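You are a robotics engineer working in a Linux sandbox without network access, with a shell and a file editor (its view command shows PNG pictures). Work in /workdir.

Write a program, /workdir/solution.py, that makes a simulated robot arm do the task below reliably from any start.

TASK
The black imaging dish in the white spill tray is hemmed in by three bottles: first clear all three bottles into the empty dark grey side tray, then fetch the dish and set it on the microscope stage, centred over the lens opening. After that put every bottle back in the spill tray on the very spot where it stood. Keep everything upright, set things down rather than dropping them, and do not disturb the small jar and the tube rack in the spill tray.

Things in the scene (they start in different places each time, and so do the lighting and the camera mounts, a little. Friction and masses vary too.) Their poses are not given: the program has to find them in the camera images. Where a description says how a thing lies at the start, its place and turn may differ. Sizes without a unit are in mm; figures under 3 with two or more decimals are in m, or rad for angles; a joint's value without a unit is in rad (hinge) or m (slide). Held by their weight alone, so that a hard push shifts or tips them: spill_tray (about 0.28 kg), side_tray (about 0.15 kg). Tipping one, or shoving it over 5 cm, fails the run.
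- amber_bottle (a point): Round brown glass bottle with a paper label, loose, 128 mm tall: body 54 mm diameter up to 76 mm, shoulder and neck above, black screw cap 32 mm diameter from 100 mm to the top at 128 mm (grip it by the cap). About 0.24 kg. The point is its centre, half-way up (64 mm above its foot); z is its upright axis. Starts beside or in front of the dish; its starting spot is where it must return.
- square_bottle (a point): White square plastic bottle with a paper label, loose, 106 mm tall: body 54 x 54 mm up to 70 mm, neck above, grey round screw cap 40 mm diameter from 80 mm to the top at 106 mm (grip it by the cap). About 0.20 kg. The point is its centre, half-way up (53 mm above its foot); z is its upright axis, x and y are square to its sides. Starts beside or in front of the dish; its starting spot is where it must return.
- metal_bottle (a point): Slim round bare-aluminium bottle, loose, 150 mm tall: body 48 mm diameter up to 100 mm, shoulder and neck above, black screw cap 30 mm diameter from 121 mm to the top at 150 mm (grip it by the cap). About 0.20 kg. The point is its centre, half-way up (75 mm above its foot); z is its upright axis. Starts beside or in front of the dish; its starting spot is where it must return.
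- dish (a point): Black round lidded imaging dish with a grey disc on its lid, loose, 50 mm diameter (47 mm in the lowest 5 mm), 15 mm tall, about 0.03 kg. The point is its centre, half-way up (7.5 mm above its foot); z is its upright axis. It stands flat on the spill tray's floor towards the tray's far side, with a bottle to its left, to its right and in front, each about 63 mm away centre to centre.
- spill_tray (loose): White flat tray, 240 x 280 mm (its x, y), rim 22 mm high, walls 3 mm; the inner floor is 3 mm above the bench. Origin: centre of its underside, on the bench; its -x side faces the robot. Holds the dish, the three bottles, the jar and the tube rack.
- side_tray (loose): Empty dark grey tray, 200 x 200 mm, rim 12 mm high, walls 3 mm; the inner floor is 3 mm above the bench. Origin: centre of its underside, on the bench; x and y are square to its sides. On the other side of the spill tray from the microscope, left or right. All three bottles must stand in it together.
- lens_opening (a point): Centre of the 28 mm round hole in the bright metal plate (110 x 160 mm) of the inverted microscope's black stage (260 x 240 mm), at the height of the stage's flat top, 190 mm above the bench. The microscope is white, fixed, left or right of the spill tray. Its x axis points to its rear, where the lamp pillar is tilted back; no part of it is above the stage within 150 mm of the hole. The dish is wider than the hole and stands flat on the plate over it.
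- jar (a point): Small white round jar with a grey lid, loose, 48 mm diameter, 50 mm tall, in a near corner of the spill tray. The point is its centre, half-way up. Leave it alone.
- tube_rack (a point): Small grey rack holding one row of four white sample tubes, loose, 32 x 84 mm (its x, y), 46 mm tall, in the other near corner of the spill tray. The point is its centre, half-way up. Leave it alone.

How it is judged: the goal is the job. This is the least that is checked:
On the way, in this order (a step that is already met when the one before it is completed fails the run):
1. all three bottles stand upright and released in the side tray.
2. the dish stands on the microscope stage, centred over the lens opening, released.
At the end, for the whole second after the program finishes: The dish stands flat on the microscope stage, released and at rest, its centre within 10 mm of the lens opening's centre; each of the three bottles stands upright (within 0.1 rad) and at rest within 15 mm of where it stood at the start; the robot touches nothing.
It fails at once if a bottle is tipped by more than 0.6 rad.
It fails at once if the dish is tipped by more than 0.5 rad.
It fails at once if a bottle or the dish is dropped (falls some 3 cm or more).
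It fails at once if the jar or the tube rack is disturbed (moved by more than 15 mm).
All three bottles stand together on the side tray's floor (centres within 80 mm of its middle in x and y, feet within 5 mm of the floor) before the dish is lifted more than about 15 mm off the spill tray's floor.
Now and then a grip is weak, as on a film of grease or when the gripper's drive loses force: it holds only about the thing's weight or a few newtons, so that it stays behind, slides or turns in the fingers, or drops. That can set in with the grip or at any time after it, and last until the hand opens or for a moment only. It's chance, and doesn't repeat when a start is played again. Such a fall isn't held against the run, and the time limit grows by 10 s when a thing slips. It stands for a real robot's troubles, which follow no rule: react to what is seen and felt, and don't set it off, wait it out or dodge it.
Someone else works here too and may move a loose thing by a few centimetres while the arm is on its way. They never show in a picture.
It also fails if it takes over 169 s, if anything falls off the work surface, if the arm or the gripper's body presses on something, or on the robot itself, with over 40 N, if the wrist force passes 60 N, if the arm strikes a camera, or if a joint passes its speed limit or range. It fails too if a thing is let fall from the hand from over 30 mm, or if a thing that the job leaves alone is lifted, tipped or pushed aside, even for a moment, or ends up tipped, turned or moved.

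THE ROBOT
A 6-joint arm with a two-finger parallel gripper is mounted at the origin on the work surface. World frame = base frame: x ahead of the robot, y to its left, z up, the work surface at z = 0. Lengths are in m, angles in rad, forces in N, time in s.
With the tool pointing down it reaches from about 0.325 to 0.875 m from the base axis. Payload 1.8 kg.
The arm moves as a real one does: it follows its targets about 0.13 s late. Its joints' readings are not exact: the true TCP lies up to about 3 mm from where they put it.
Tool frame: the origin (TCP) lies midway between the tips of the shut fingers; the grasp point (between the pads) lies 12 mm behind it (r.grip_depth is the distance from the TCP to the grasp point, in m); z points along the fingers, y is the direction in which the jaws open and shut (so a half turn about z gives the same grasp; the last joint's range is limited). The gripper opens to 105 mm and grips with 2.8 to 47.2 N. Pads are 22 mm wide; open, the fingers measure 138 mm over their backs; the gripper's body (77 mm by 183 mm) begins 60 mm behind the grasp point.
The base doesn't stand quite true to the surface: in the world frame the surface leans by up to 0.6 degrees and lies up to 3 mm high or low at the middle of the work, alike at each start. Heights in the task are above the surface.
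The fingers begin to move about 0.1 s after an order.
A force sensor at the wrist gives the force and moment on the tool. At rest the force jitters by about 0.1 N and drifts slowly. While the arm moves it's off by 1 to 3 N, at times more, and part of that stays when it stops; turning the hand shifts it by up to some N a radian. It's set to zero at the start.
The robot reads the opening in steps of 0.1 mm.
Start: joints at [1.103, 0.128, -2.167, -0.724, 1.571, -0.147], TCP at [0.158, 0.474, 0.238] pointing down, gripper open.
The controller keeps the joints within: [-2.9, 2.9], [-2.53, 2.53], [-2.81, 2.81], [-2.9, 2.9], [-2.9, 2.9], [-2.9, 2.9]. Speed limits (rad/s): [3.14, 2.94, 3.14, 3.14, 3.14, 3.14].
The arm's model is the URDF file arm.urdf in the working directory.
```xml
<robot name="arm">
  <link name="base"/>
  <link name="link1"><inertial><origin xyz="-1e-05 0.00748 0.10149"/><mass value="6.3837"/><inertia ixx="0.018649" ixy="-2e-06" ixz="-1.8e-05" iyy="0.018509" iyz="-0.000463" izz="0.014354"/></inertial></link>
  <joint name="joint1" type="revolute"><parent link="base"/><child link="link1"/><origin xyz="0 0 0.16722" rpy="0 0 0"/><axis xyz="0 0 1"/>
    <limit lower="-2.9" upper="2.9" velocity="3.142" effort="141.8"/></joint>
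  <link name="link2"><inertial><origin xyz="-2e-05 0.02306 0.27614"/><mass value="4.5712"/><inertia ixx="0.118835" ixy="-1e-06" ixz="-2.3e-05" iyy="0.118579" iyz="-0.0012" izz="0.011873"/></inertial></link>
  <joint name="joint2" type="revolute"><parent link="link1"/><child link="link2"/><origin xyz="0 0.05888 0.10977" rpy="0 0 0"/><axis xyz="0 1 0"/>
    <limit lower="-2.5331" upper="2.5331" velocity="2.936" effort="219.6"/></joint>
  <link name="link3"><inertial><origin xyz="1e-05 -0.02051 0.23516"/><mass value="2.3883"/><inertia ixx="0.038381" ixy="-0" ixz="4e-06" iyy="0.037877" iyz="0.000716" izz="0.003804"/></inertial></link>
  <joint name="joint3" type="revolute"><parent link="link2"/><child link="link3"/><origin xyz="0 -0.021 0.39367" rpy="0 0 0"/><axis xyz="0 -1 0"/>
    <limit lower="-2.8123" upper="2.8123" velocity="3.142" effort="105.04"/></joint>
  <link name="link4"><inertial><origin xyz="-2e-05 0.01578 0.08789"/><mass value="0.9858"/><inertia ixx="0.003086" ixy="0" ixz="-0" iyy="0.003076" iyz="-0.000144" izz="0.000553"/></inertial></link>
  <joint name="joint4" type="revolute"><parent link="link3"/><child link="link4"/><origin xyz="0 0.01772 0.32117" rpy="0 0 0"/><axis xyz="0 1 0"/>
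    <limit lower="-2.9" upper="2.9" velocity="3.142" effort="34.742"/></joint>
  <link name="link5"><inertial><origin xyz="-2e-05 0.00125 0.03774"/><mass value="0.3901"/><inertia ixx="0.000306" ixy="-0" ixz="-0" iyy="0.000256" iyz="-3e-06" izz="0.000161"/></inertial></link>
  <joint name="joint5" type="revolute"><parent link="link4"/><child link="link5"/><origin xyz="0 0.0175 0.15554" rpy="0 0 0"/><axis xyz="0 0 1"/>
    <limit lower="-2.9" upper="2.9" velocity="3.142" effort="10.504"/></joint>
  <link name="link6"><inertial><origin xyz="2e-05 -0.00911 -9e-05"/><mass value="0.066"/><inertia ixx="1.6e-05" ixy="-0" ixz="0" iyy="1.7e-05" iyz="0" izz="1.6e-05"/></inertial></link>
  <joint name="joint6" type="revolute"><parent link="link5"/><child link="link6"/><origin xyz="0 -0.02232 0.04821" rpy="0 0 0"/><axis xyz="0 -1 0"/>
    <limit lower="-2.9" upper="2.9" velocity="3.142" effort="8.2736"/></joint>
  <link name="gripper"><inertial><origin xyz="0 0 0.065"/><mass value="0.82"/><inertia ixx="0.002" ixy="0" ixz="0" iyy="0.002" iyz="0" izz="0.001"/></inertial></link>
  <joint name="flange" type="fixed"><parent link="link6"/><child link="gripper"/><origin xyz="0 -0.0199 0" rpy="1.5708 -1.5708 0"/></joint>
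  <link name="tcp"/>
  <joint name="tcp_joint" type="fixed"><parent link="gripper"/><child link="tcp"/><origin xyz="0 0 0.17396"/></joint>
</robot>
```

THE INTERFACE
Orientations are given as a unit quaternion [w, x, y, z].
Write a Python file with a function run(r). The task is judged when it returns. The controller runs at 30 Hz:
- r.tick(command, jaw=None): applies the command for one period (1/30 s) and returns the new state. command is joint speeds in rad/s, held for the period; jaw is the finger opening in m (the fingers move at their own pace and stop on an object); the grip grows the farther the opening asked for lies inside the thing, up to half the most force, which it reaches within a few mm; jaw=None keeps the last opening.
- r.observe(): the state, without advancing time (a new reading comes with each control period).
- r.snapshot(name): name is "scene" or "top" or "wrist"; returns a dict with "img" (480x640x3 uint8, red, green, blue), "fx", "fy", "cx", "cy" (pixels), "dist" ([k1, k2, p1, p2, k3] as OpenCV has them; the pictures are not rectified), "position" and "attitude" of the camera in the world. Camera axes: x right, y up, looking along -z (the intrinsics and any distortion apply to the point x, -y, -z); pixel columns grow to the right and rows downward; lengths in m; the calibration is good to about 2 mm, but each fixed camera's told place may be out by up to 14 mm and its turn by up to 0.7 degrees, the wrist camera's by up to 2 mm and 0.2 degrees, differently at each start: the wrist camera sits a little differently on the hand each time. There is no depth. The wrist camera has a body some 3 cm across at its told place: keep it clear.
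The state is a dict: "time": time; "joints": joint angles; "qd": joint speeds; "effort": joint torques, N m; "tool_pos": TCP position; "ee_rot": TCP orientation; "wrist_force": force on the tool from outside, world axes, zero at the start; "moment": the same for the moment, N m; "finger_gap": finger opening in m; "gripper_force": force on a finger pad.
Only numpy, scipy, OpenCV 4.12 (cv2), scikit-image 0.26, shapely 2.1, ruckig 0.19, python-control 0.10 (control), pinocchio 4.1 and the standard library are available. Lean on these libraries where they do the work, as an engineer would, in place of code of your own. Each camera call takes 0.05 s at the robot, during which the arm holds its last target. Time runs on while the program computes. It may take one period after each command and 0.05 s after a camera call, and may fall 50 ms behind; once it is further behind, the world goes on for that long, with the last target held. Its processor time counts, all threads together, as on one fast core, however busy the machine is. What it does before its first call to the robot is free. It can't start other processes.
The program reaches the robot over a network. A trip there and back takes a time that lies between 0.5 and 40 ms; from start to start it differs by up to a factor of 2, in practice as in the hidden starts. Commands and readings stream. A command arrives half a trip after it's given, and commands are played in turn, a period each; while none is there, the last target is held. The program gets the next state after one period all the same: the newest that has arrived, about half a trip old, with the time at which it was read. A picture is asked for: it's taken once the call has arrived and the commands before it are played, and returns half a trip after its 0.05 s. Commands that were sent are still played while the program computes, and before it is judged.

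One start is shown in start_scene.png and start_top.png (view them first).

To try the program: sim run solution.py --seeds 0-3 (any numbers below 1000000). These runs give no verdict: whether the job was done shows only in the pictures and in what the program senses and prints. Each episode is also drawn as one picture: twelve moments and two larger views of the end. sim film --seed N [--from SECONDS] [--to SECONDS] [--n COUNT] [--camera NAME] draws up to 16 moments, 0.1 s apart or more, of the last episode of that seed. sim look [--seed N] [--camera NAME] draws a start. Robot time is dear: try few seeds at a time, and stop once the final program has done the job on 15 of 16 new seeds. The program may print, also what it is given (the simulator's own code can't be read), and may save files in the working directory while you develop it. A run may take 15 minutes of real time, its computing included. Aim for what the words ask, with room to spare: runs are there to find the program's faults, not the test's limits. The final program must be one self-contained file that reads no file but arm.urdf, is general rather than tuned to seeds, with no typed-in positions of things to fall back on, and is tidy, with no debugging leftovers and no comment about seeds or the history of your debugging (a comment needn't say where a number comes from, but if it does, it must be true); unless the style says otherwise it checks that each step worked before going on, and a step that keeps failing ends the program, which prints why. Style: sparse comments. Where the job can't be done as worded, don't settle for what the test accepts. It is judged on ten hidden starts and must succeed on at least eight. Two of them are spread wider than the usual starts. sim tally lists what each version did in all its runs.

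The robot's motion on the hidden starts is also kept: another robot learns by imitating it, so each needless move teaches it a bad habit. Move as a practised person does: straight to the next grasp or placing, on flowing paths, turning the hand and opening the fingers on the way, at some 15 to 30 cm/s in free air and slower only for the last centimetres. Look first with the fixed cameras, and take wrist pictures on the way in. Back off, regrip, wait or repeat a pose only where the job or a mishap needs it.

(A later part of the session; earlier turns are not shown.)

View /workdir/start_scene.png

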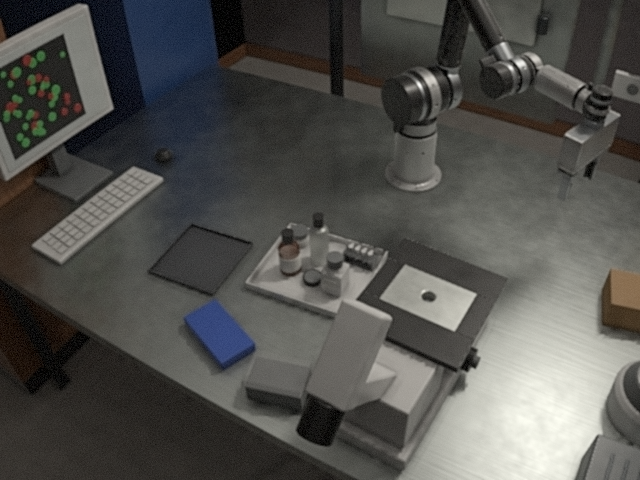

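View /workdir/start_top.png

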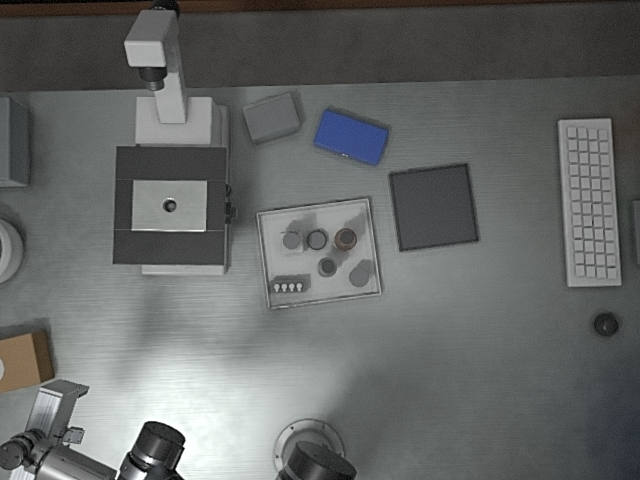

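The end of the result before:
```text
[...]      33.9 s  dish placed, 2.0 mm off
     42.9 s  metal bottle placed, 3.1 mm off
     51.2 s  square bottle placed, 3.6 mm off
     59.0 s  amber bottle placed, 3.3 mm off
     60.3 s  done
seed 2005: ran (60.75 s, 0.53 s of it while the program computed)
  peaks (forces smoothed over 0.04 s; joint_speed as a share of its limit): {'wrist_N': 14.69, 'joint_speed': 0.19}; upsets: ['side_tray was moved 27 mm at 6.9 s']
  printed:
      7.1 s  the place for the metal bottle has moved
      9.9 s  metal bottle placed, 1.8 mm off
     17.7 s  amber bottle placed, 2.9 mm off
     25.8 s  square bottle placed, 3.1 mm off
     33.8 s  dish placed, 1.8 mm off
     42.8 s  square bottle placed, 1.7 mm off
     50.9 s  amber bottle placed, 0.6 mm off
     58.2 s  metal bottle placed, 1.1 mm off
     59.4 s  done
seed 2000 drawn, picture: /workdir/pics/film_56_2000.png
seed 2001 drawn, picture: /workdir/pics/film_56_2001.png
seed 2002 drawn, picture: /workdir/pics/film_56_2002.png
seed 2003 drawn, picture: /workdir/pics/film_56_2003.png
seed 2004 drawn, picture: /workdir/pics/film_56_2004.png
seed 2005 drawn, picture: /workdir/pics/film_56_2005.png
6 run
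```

```bash
cd /workdir && cat > dev/comp.py <<'E'
import sys,cv2,numpy as np
rows=[]
for f in sys.argv[1:]:
    im=cv2.imread(f)
    t=lambda i:im[(i//4)*225:(i//4+1)*225,(i%4)*300:(i%4+1)*300]
    a=np.vstack([t(0),t(11)]);b=np.vstack([t(5),t(6)])
    r=np.hstack([a,b,im[675:1125]]);cv2.putText(r,f[-8:-4],(620,60),0,1,(0,255,255),2);rows.append(r)
cv2.imwrite('pics/c.png',np.vstack(rows))
E
python dev/comp.py pics/film_56_200[0-2].png; cp pics/c.png pics/c1.png; python dev/comp.py pics/film_56_200[3-5].png
```

View /workdir/pics/c1.png

View /workdir/pics/c.png

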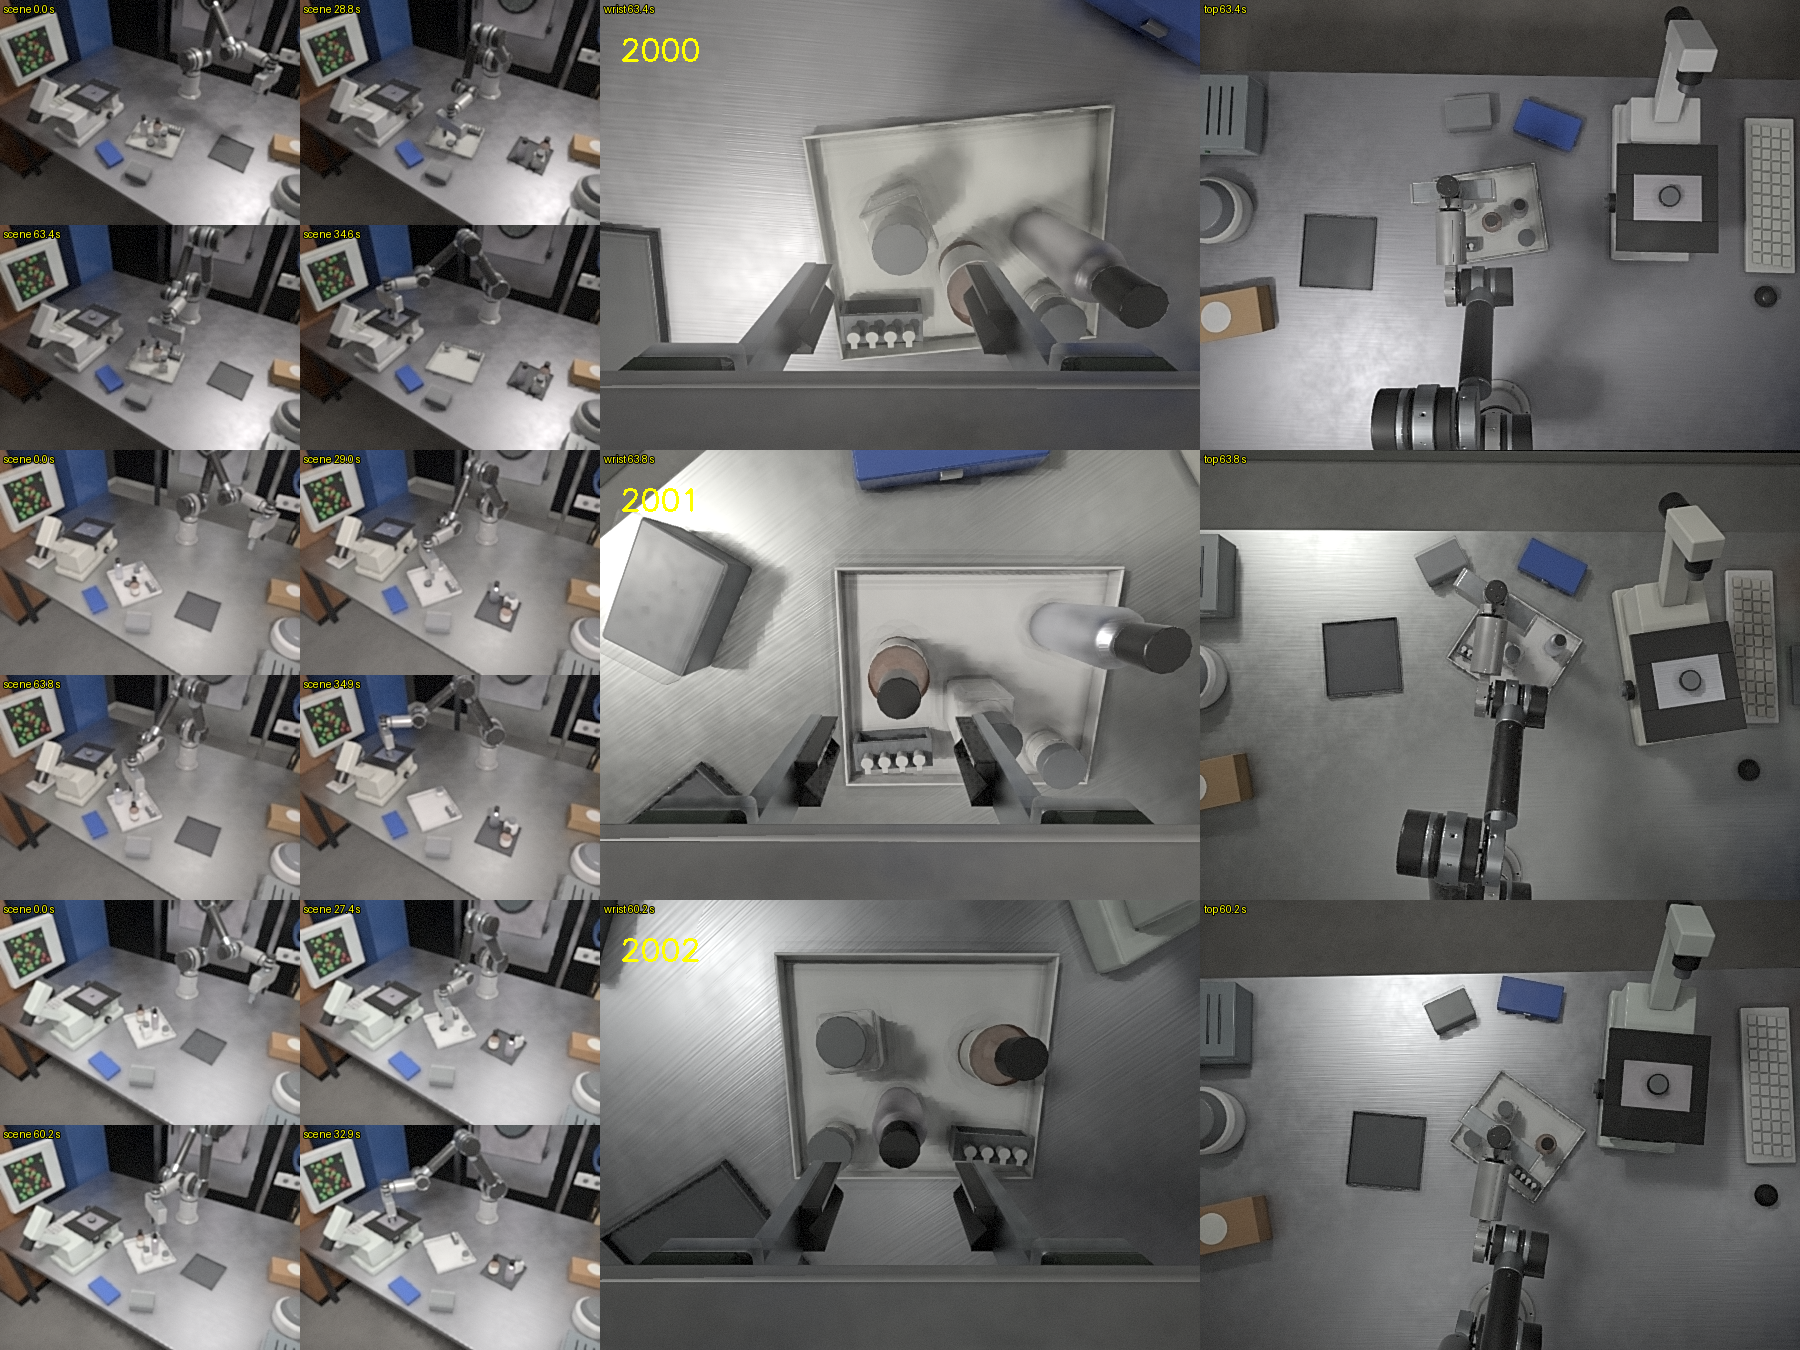

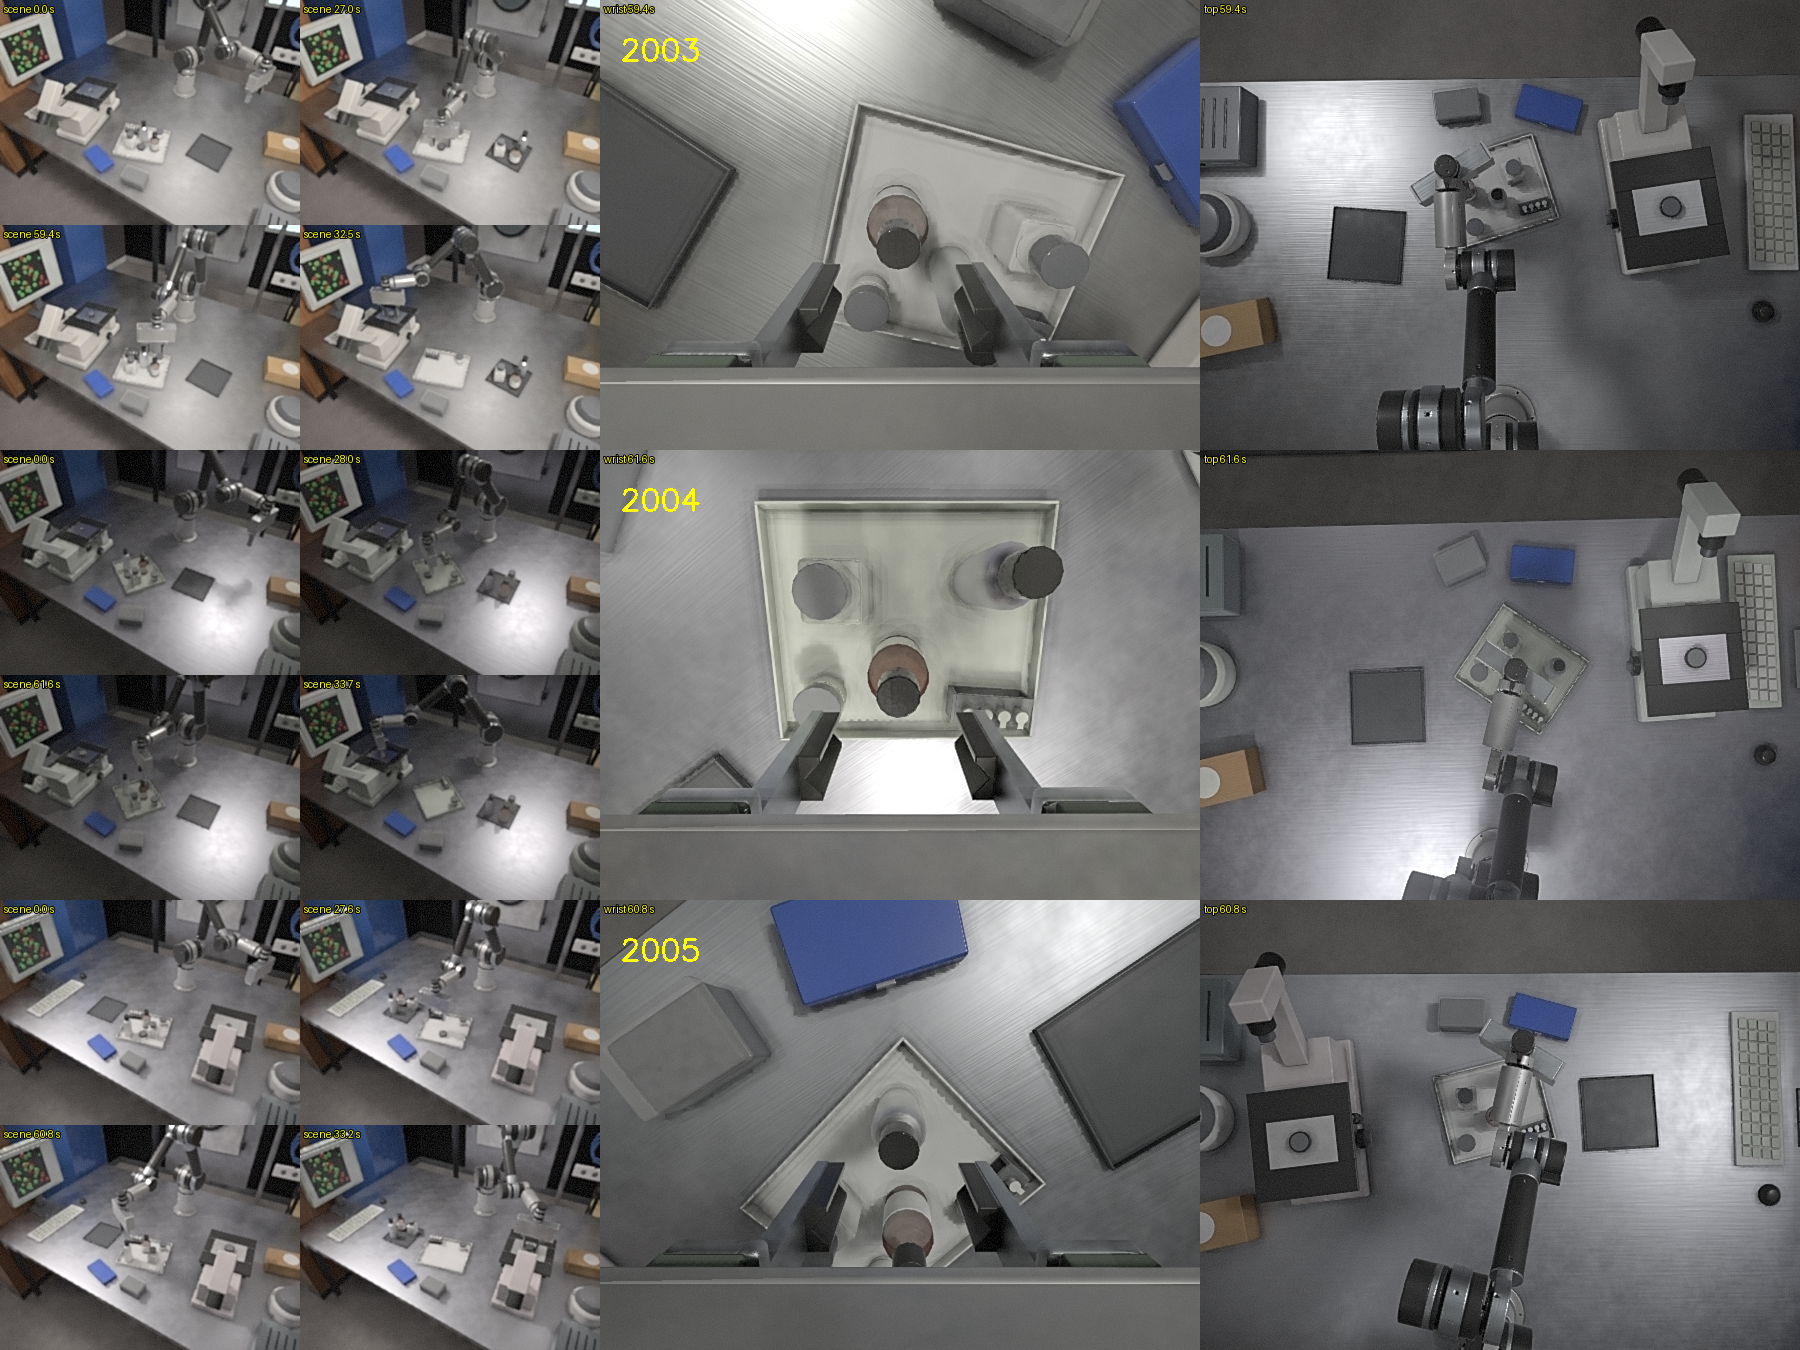

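```bash
cd /workdir && sim run solution.py --seeds 2006-2010 > f2.txt 2>&1; cat f2.txt
```

```text
seed 2006: ran (60.2 s, 0.51 s of it while the program computed)
  peaks (forces smoothed over 0.04 s; joint_speed as a share of its limit): {'wrist_N': 12.76, 'joint_speed': 0.31}; upsets: ['side_tray was moved 24 mm at 6.9 s']
  printed:
      7.6 s  the place for the metal bottle has moved
     10.3 s  metal bottle placed, 2.2 mm off
     17.7 s  amber bottle placed, 1.8 mm off
     25.8 s  square bottle placed, 2.1 mm off
     33.7 s  dish placed, 1.8 mm off
     42.5 s  square bottle placed, 1.7 mm off
     50.3 s  amber bottle placed, 1.7 mm off
     57.6 s  metal bottle placed, 1.6 mm off
     58.9 s  done
seed 2007: ran (65.31 s, 0.61 s of it while the program computed)
  peaks (forces smoothed over 0.04 s; joint_speed as a share of its limit): {'wrist_N': 13.46, 'joint_speed': 0.28}; upsets: ['side_tray was moved 34 mm at 6.9 s']
  printed:
      7.5 s  the place for the metal bottle has moved
      9.9 s  metal bottle placed, 1.5 mm off
     18.5 s  amber bottle placed, 0.9 mm off
     27.2 s  square bottle placed, 1.1 mm off
     35.8 s  dish placed, 2.8 mm off
     45.4 s  square bottle placed, 3.1 mm off
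     54.5 s  amber bottle placed, 3.1 mm off
     62.7 s  metal bottle placed, 2.3 mm off
     64.0 s  done
seed 2008: ran (65.63 s, 0.57 s of it while the program computed)
  peaks (forces smoothed over 0.04 s; joint_speed as a share of its limit): {'wrist_N': 13.69, 'joint_speed': 0.23}
  printed:
      9.8 s  metal bottle placed, 2.0 mm off
     18.4 s  square bottle placed, 1.4 mm off
     27.3 s  amber bottle placed, 2.1 mm off
     35.8 s  dish placed, 2.5 mm off
     45.3 s  amber bottle placed, 1.6 mm off
     54.2 s  square bottle placed, 2.2 mm off
     63.0 s  metal bottle placed, 2.7 mm off
     64.3 s  done
seed 2009: ran (60.93 s, 0.54 s of it while the program computed)
  peaks (forces smoothed over 0.04 s; joint_speed as a share of its limit): {'wrist_N': 17.8, 'joint_speed': 0.31}; upsets: ['side_tray was moved 31 mm at 6.6 s']
  printed:
      7.4 s  the place for the amber bottle has moved
     10.1 s  amber bottle placed, 2.9 mm off
     18.4 s  metal bottle placed, 2.9 mm off
     26.5 s  square bottle placed, 3.5 mm off
     34.1 s  dish placed, 1.8 mm off
     42.8 s  square bottle placed, 2.9 mm off
     51.0 s  metal bottle placed, 2.9 mm off
     58.3 s  amber bottle placed, 3.3 mm off
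     59.6 s  done
seed 2010: ran (63.57 s, 0.51 s of it while the program computed)
  peaks (forces smoothed over 0.04 s; joint_speed as a share of its limit): {'wrist_N': 12.35, 'joint_speed': 0.2}
  printed:
      9.8 s  metal bottle placed, 1.4 mm off
     18.6 s  square bottle placed, 6.7 mm off
     27.1 s  amber bottle placed, 3.5 mm off
     35.4 s  dish placed, 1.0 mm off
     44.5 s  amber bottle placed, 1.6 mm off
     53.4 s  square bottle placed, 1.1 mm off
     61.0 s  metal bottle placed, 1.5 mm off
     62.2 s  done
seed 2006 drawn, picture: /workdir/pics/film_61_2006.png
seed 2007 drawn, picture: /workdir/pics/film_61_2007.png
seed 2008 drawn, picture: /workdir/pics/film_61_2008.png
seed 2009 drawn, picture: /workdir/pics/film_61_2009.png
seed 2010 drawn, picture: /workdir/pics/film_61_2010.png
5 run
```

```bash
cd /workdir && sim run solution.py --seeds 2011-2015 > f3.txt 2>&1; cat f3.txt
```

```text
seed 2011: ran (62.24 s, 0.52 s of it while the program computed)
  peaks (forces smoothed over 0.04 s; joint_speed as a share of its limit): {'wrist_N': 12.6, 'joint_speed': 0.19}; upsets: ['side_tray was moved 30 mm at 6.6 s']
  printed:
      6.8 s  the place for the metal bottle has moved
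      9.2 s  metal bottle placed, 1.4 mm off
     17.4 s  amber bottle placed, 1.2 mm off
     25.8 s  square bottle placed, 1.5 mm off
     34.0 s  dish placed, 4.9 mm off
     43.3 s  square bottle placed, 3.8 mm off
     51.8 s  amber bottle placed, 3.5 mm off
     59.6 s  metal bottle placed, 3.7 mm off
     60.9 s  done
seed 2012: ran (63.23 s, 0.49 s of it while the program computed)
  peaks (forces smoothed over 0.04 s; joint_speed as a share of its limit): {'wrist_N': 15.5, 'joint_speed': 0.27}
  printed:
      9.6 s  amber bottle placed, 5.4 mm off
     18.3 s  square bottle placed, 2.6 mm off
     26.8 s  metal bottle placed, 3.2 mm off
     35.1 s  dish placed, 1.1 mm off
     44.4 s  metal bottle placed, 1.5 mm off
     53.1 s  square bottle placed, 1.5 mm off
     60.6 s  amber bottle placed, 1.2 mm off
     61.9 s  done
seed 2013: ran (63.63 s, 0.57 s of it while the program computed)
  peaks (forces smoothed over 0.04 s; joint_speed as a share of its limit): {'wrist_N': 13.35, 'joint_speed': 0.19}; upsets: ['side_tray was moved 24 mm at 6.5 s']
  printed:
      7.3 s  the place for the square bottle has moved
      9.8 s  square bottle placed, 1.5 mm off
     18.2 s  metal bottle placed, 1.0 mm off
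     26.6 s  amber bottle placed, 2.1 mm off
     35.1 s  dish placed, 2.6 mm off
     44.4 s  amber bottle placed, 3.3 mm off
     53.1 s  metal bottle placed, 2.1 mm off
     61.0 s  square bottle placed, 3.2 mm off
     62.3 s  done
seed 2014: ran (65.46 s, 0.64 s of it while the program computed)
  peaks (forces smoothed over 0.04 s; joint_speed as a share of its limit): {'wrist_N': 10.59, 'joint_speed': 0.18}; upsets: ['side_tray was moved 28 mm at 6.8 s']
  printed:
      7.6 s  the place for the square bottle has moved
     10.5 s  square bottle placed, 3.0 mm off
     19.5 s  metal bottle placed, 3.0 mm off
     28.4 s  amber bottle placed, 3.8 mm off
     36.5 s  dish placed, 1.4 mm off
     45.9 s  amber bottle placed, 1.6 mm off
     54.8 s  metal bottle placed, 2.3 mm off
     62.9 s  square bottle placed, 2.2 mm off
     64.1 s  done
seed 2015: ran (60.09 s, 0.53 s of it while the program computed)
  peaks (forces smoothed over 0.04 s; joint_speed as a share of its limit): {'wrist_N': 14.06, 'joint_speed': 0.19}; upsets: ['side_tray was moved 31 mm at 1.9 s']
  printed:
      8.4 s  amber bottle placed, 1.7 mm off
     16.0 s  square bottle placed, 2.5 mm off
     23.9 s  metal bottle placed, 1.4 mm off
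     27.3 s  the grip on the dish has gone weak
     34.0 s  dish placed, 1.6 mm off
     42.6 s  metal bottle placed, 1.8 mm off
     50.6 s  square bottle placed, 1.7 mm off
     57.5 s  amber bottle placed, 2.6 mm off
     58.8 s  done
seed 2011 drawn, picture: /workdir/pics/film_66_2011.png
seed 2012 drawn, picture: /workdir/pics/film_66_2012.png
seed 2013 drawn, picture: /workdir/pics/film_66_2013.png
seed 2014 drawn, picture: /workdir/pics/film_66_2014.png
seed 2015 drawn, picture: /workdir/pics/film_66_2015.png
5 run
```

```bash
cd /workdir && python dev/comp.py pics/film_61_200[6-8].png; cp pics/c.png pics/c1.png; python dev/comp.py pics/film_61_2009.png pics/film_61_2010.png pics/film_66_2011.png; cp pics/c.png pics/c2.png; python dev/comp.py pics/film_66_201[2-5].png; sim tally | tail -15; md5sum solution.py
```

View /workdir/pics/c1.png

View /workdir/pics/c2.png

View /workdir/pics/c.png

```text
versions 1-2: 21 runs
version 3, dev/logged.py: 1 runs, on seeds 1; peak wrist force 19 N, highest fall 0 mm, largest shift of a thing to be left alone 408 mm
version 4, dev/logged.py: 2 runs, on seeds 1-2; peak wrist force 61 N, highest fall 1 mm, largest shift of a thing to be left alone 406 mm
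version 5, dev/logged.py: 3 runs, on seeds 1-3; peak wrist force 14 N, highest fall 0 mm, largest shift of a thing to be left alone 4 mm
version 6, dev/probe.py: 2 runs, on seeds 4-5; peak wrist force 24 N, highest fall 0 mm, largest shift of a thing to be left alone 541 mm
version 7, dev/fa.py: 2 runs, on seeds 6-7; peak wrist force 25 N, highest fall 47 mm, largest shift of a thing to be left alone 677 mm
version 8, dev/logged.py: 8 runs, on seeds 20-27; peak wrist force 14 N, highest fall 0 mm, largest shift of a thing to be left alone 4 mm
version 9, dev/fa.py: 2 runs, on seeds 8-9; peak wrist force 9 N, highest fall 21 mm, largest shift of a thing to be left alone 444 mm
version 10, dev/fa.py: 2 runs, on seeds 8-9; peak wrist force 12 N, highest fall 7 mm, largest shift of a thing to be left alone 4 mm
version 11, dev/fa.py: 2 runs, on seeds 10-11; peak wrist force 13 N, highest fall 177 mm, largest shift of a thing to be left alone 3 mm
version 12, solution.py: 4 runs, on seeds 1000-1003; peak wrist force 16 N, highest fall 0 mm, largest shift of a thing to be left alone 7 mm
version 13, dev/logged.py: 1 runs, on seeds 1000; peak wrist force 16 N, highest fall 0 mm, largest shift of a thing to be left alone 3 mm
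version 14, solution.py as it stands: 16 runs, on seeds 2000-2015; peak wrist force 18 N, highest fall 0 mm, largest shift of a thing to be left alone 5 mm
7ea37c327db84d29c4d56c45391d05f4  solution.py
```

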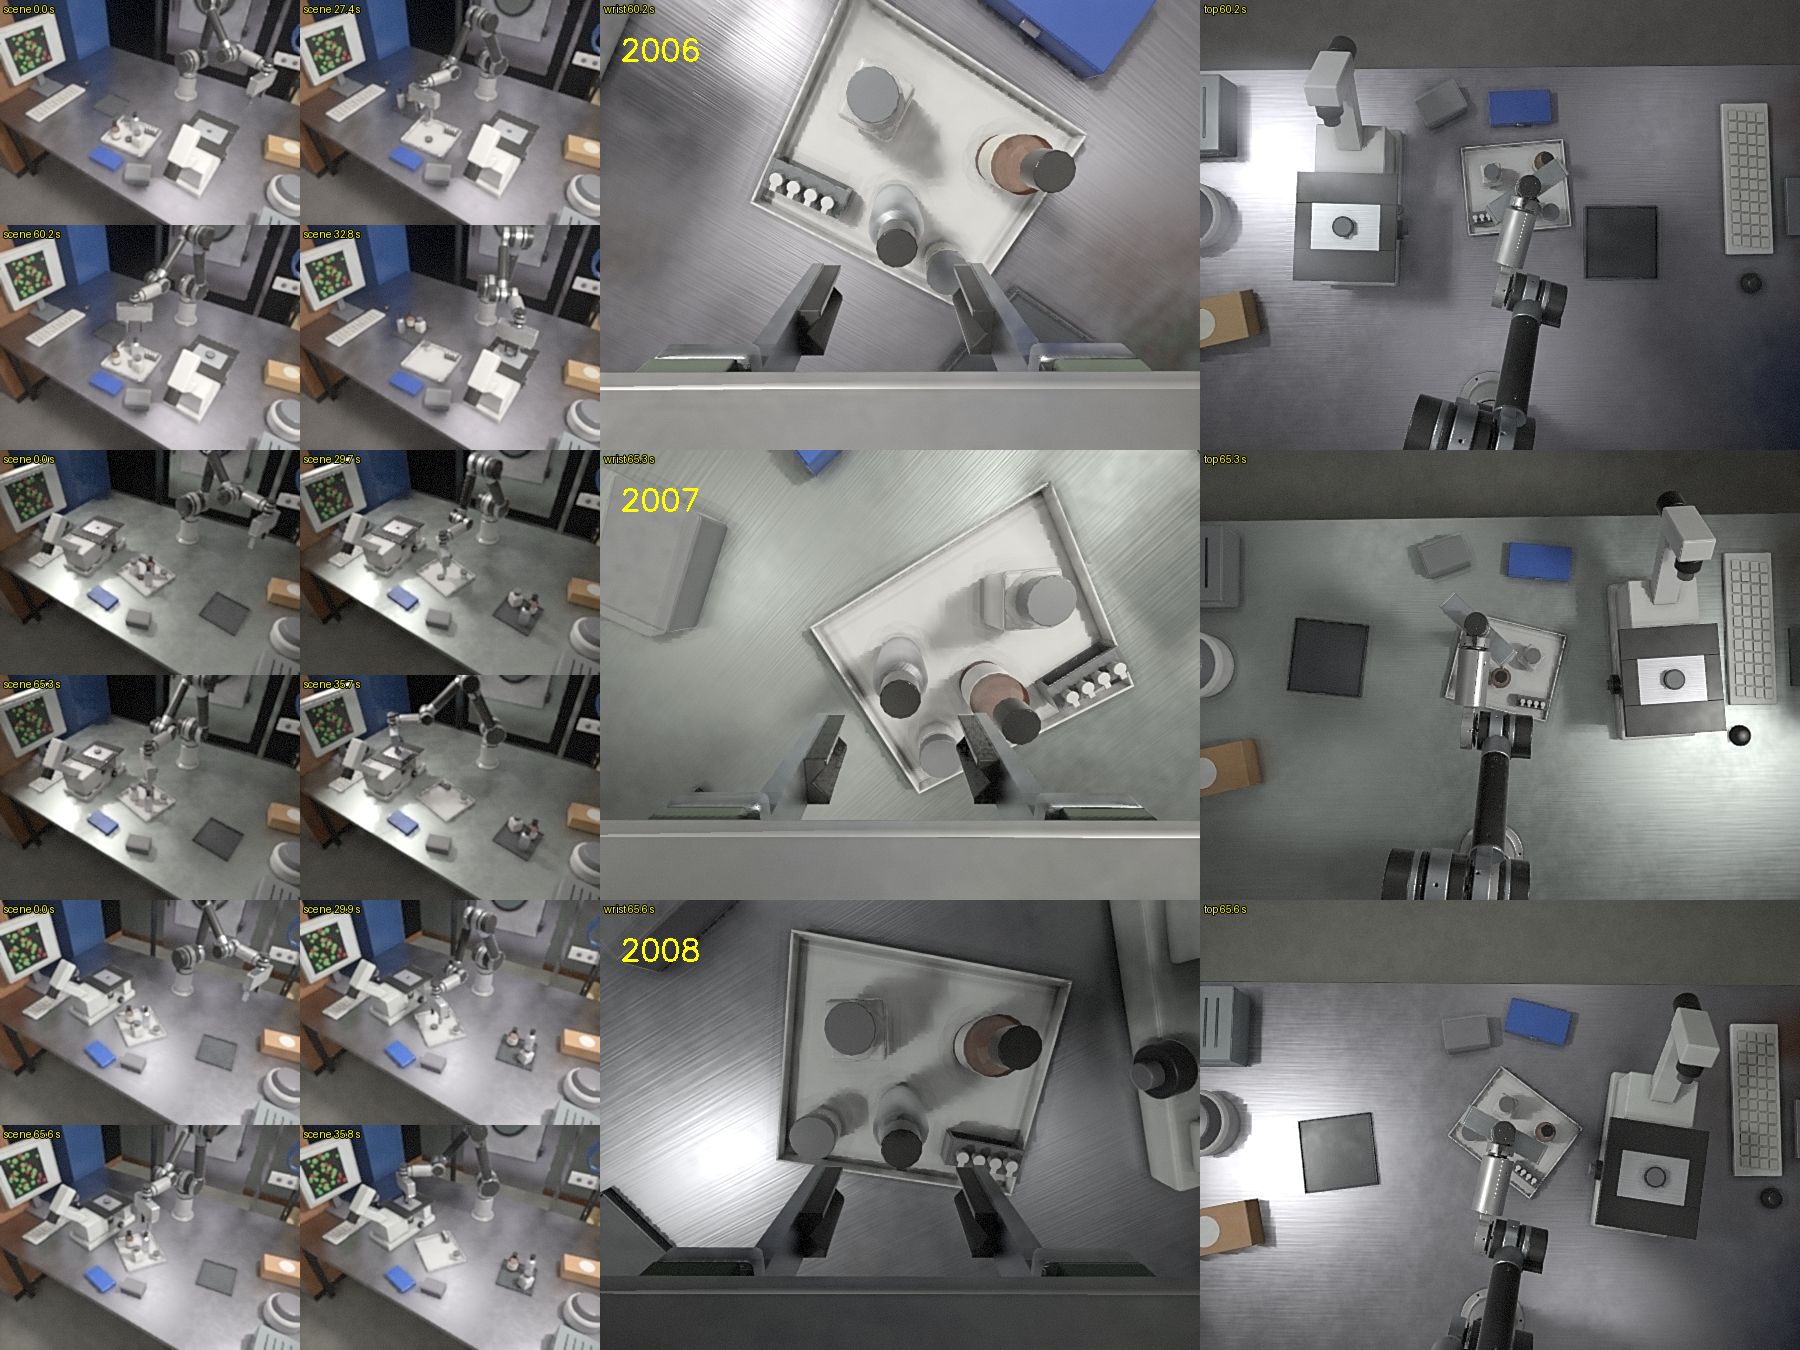

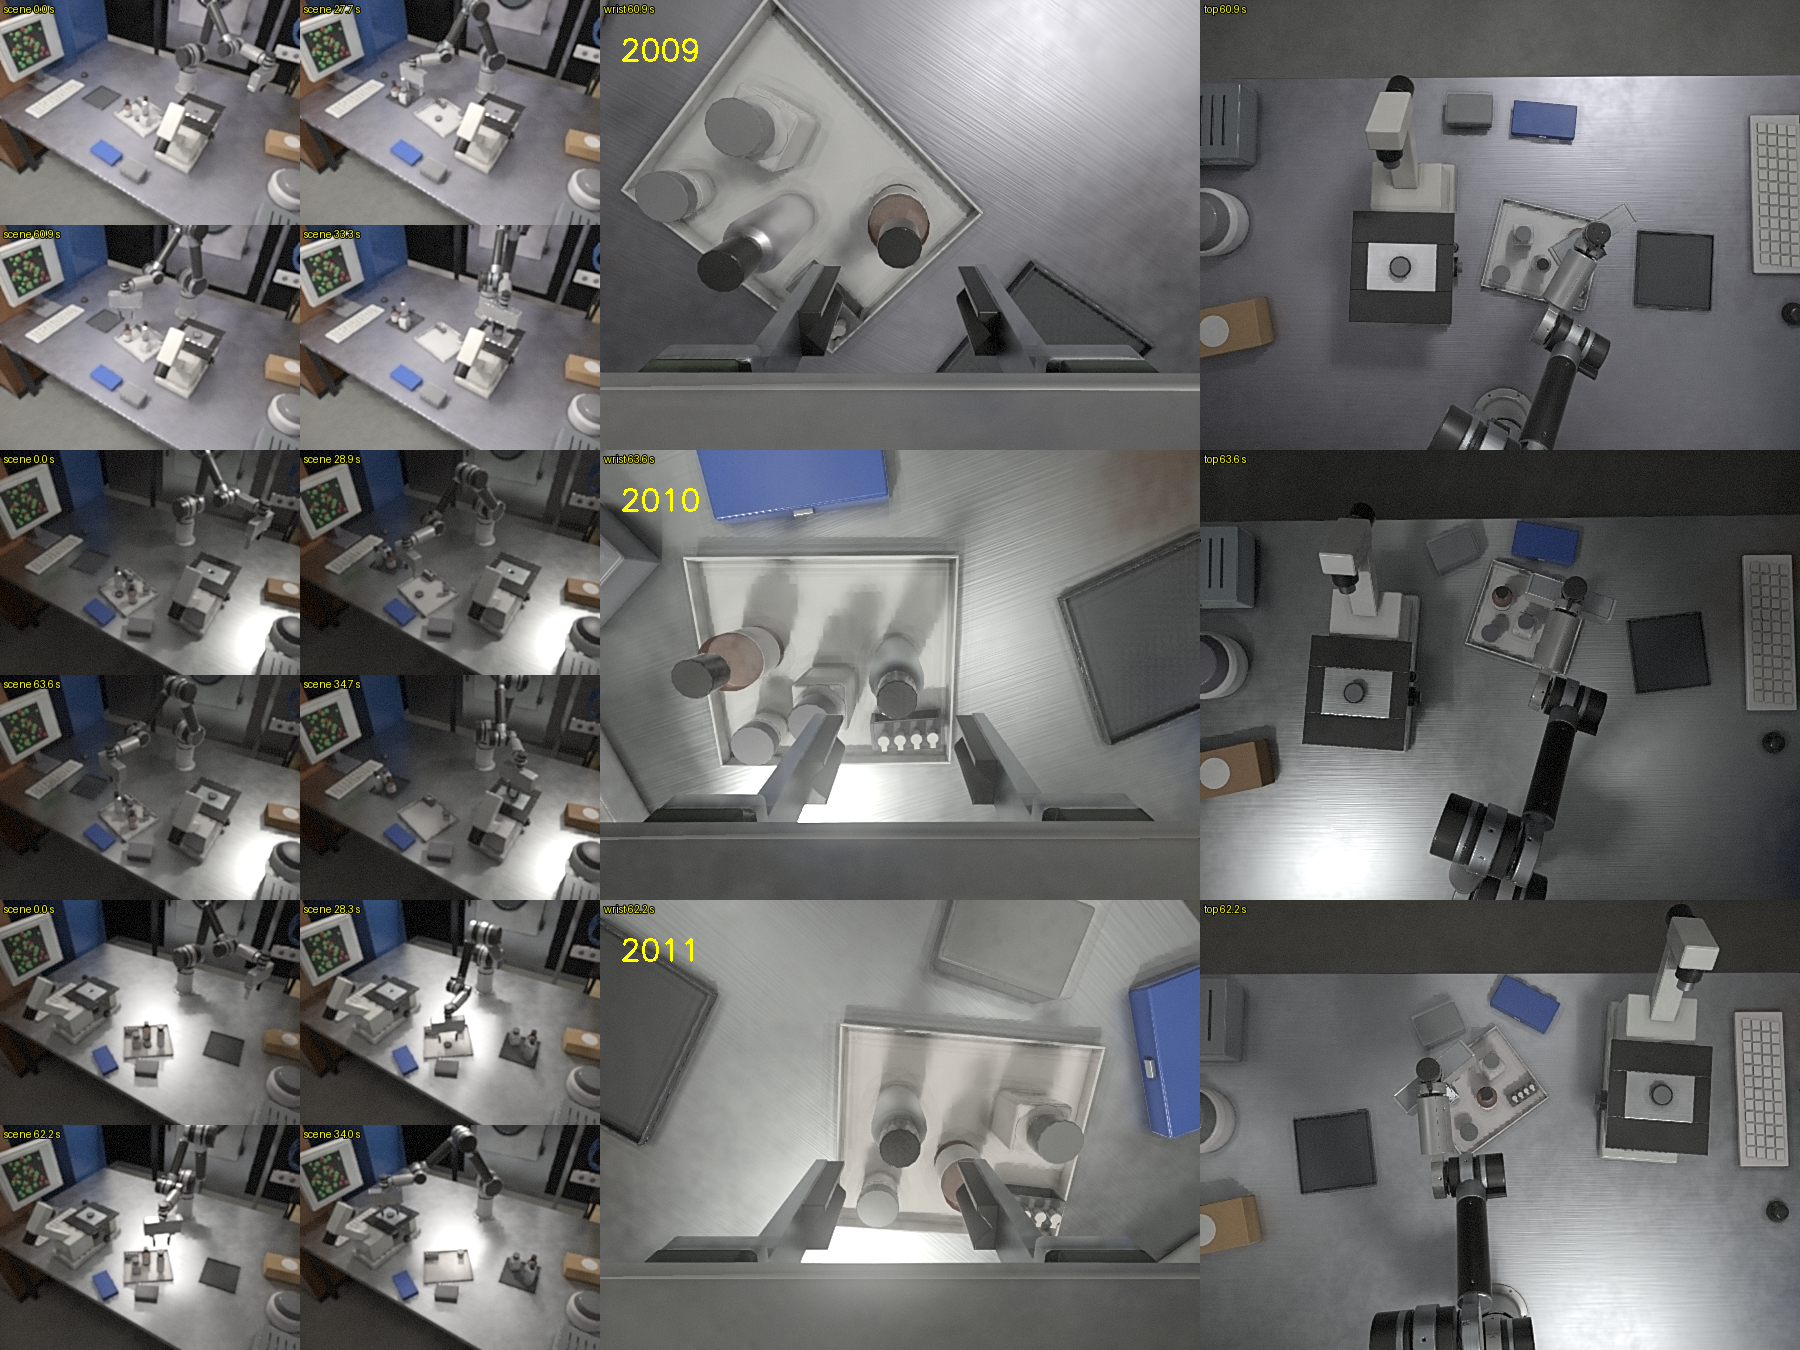

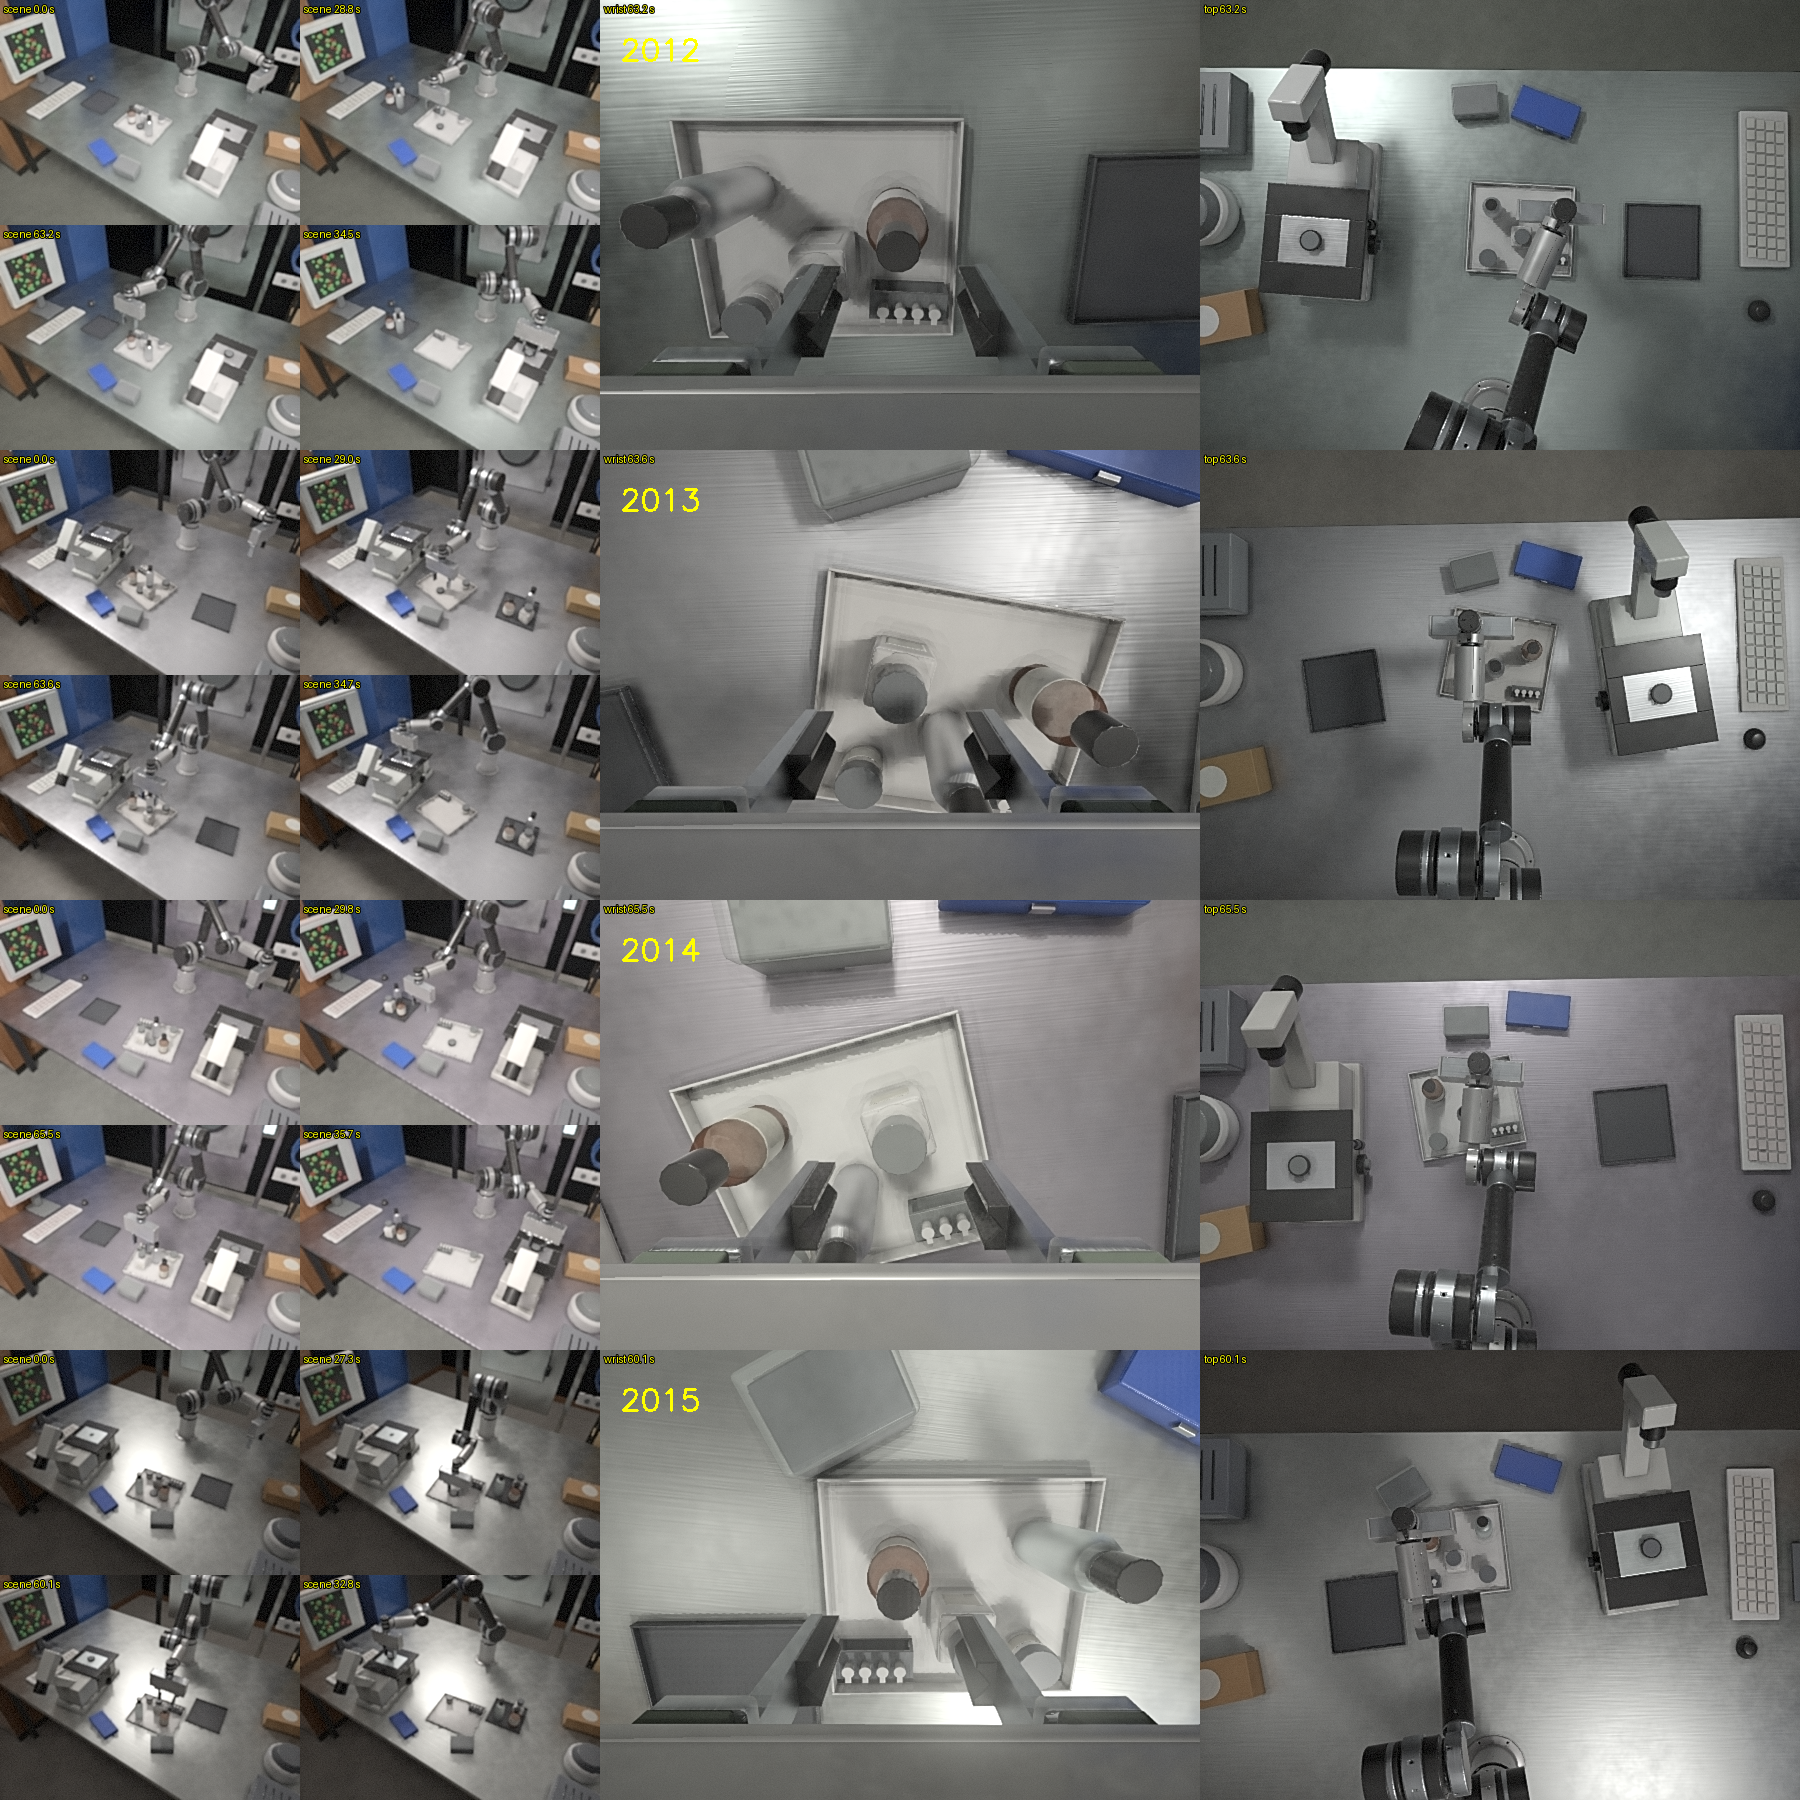

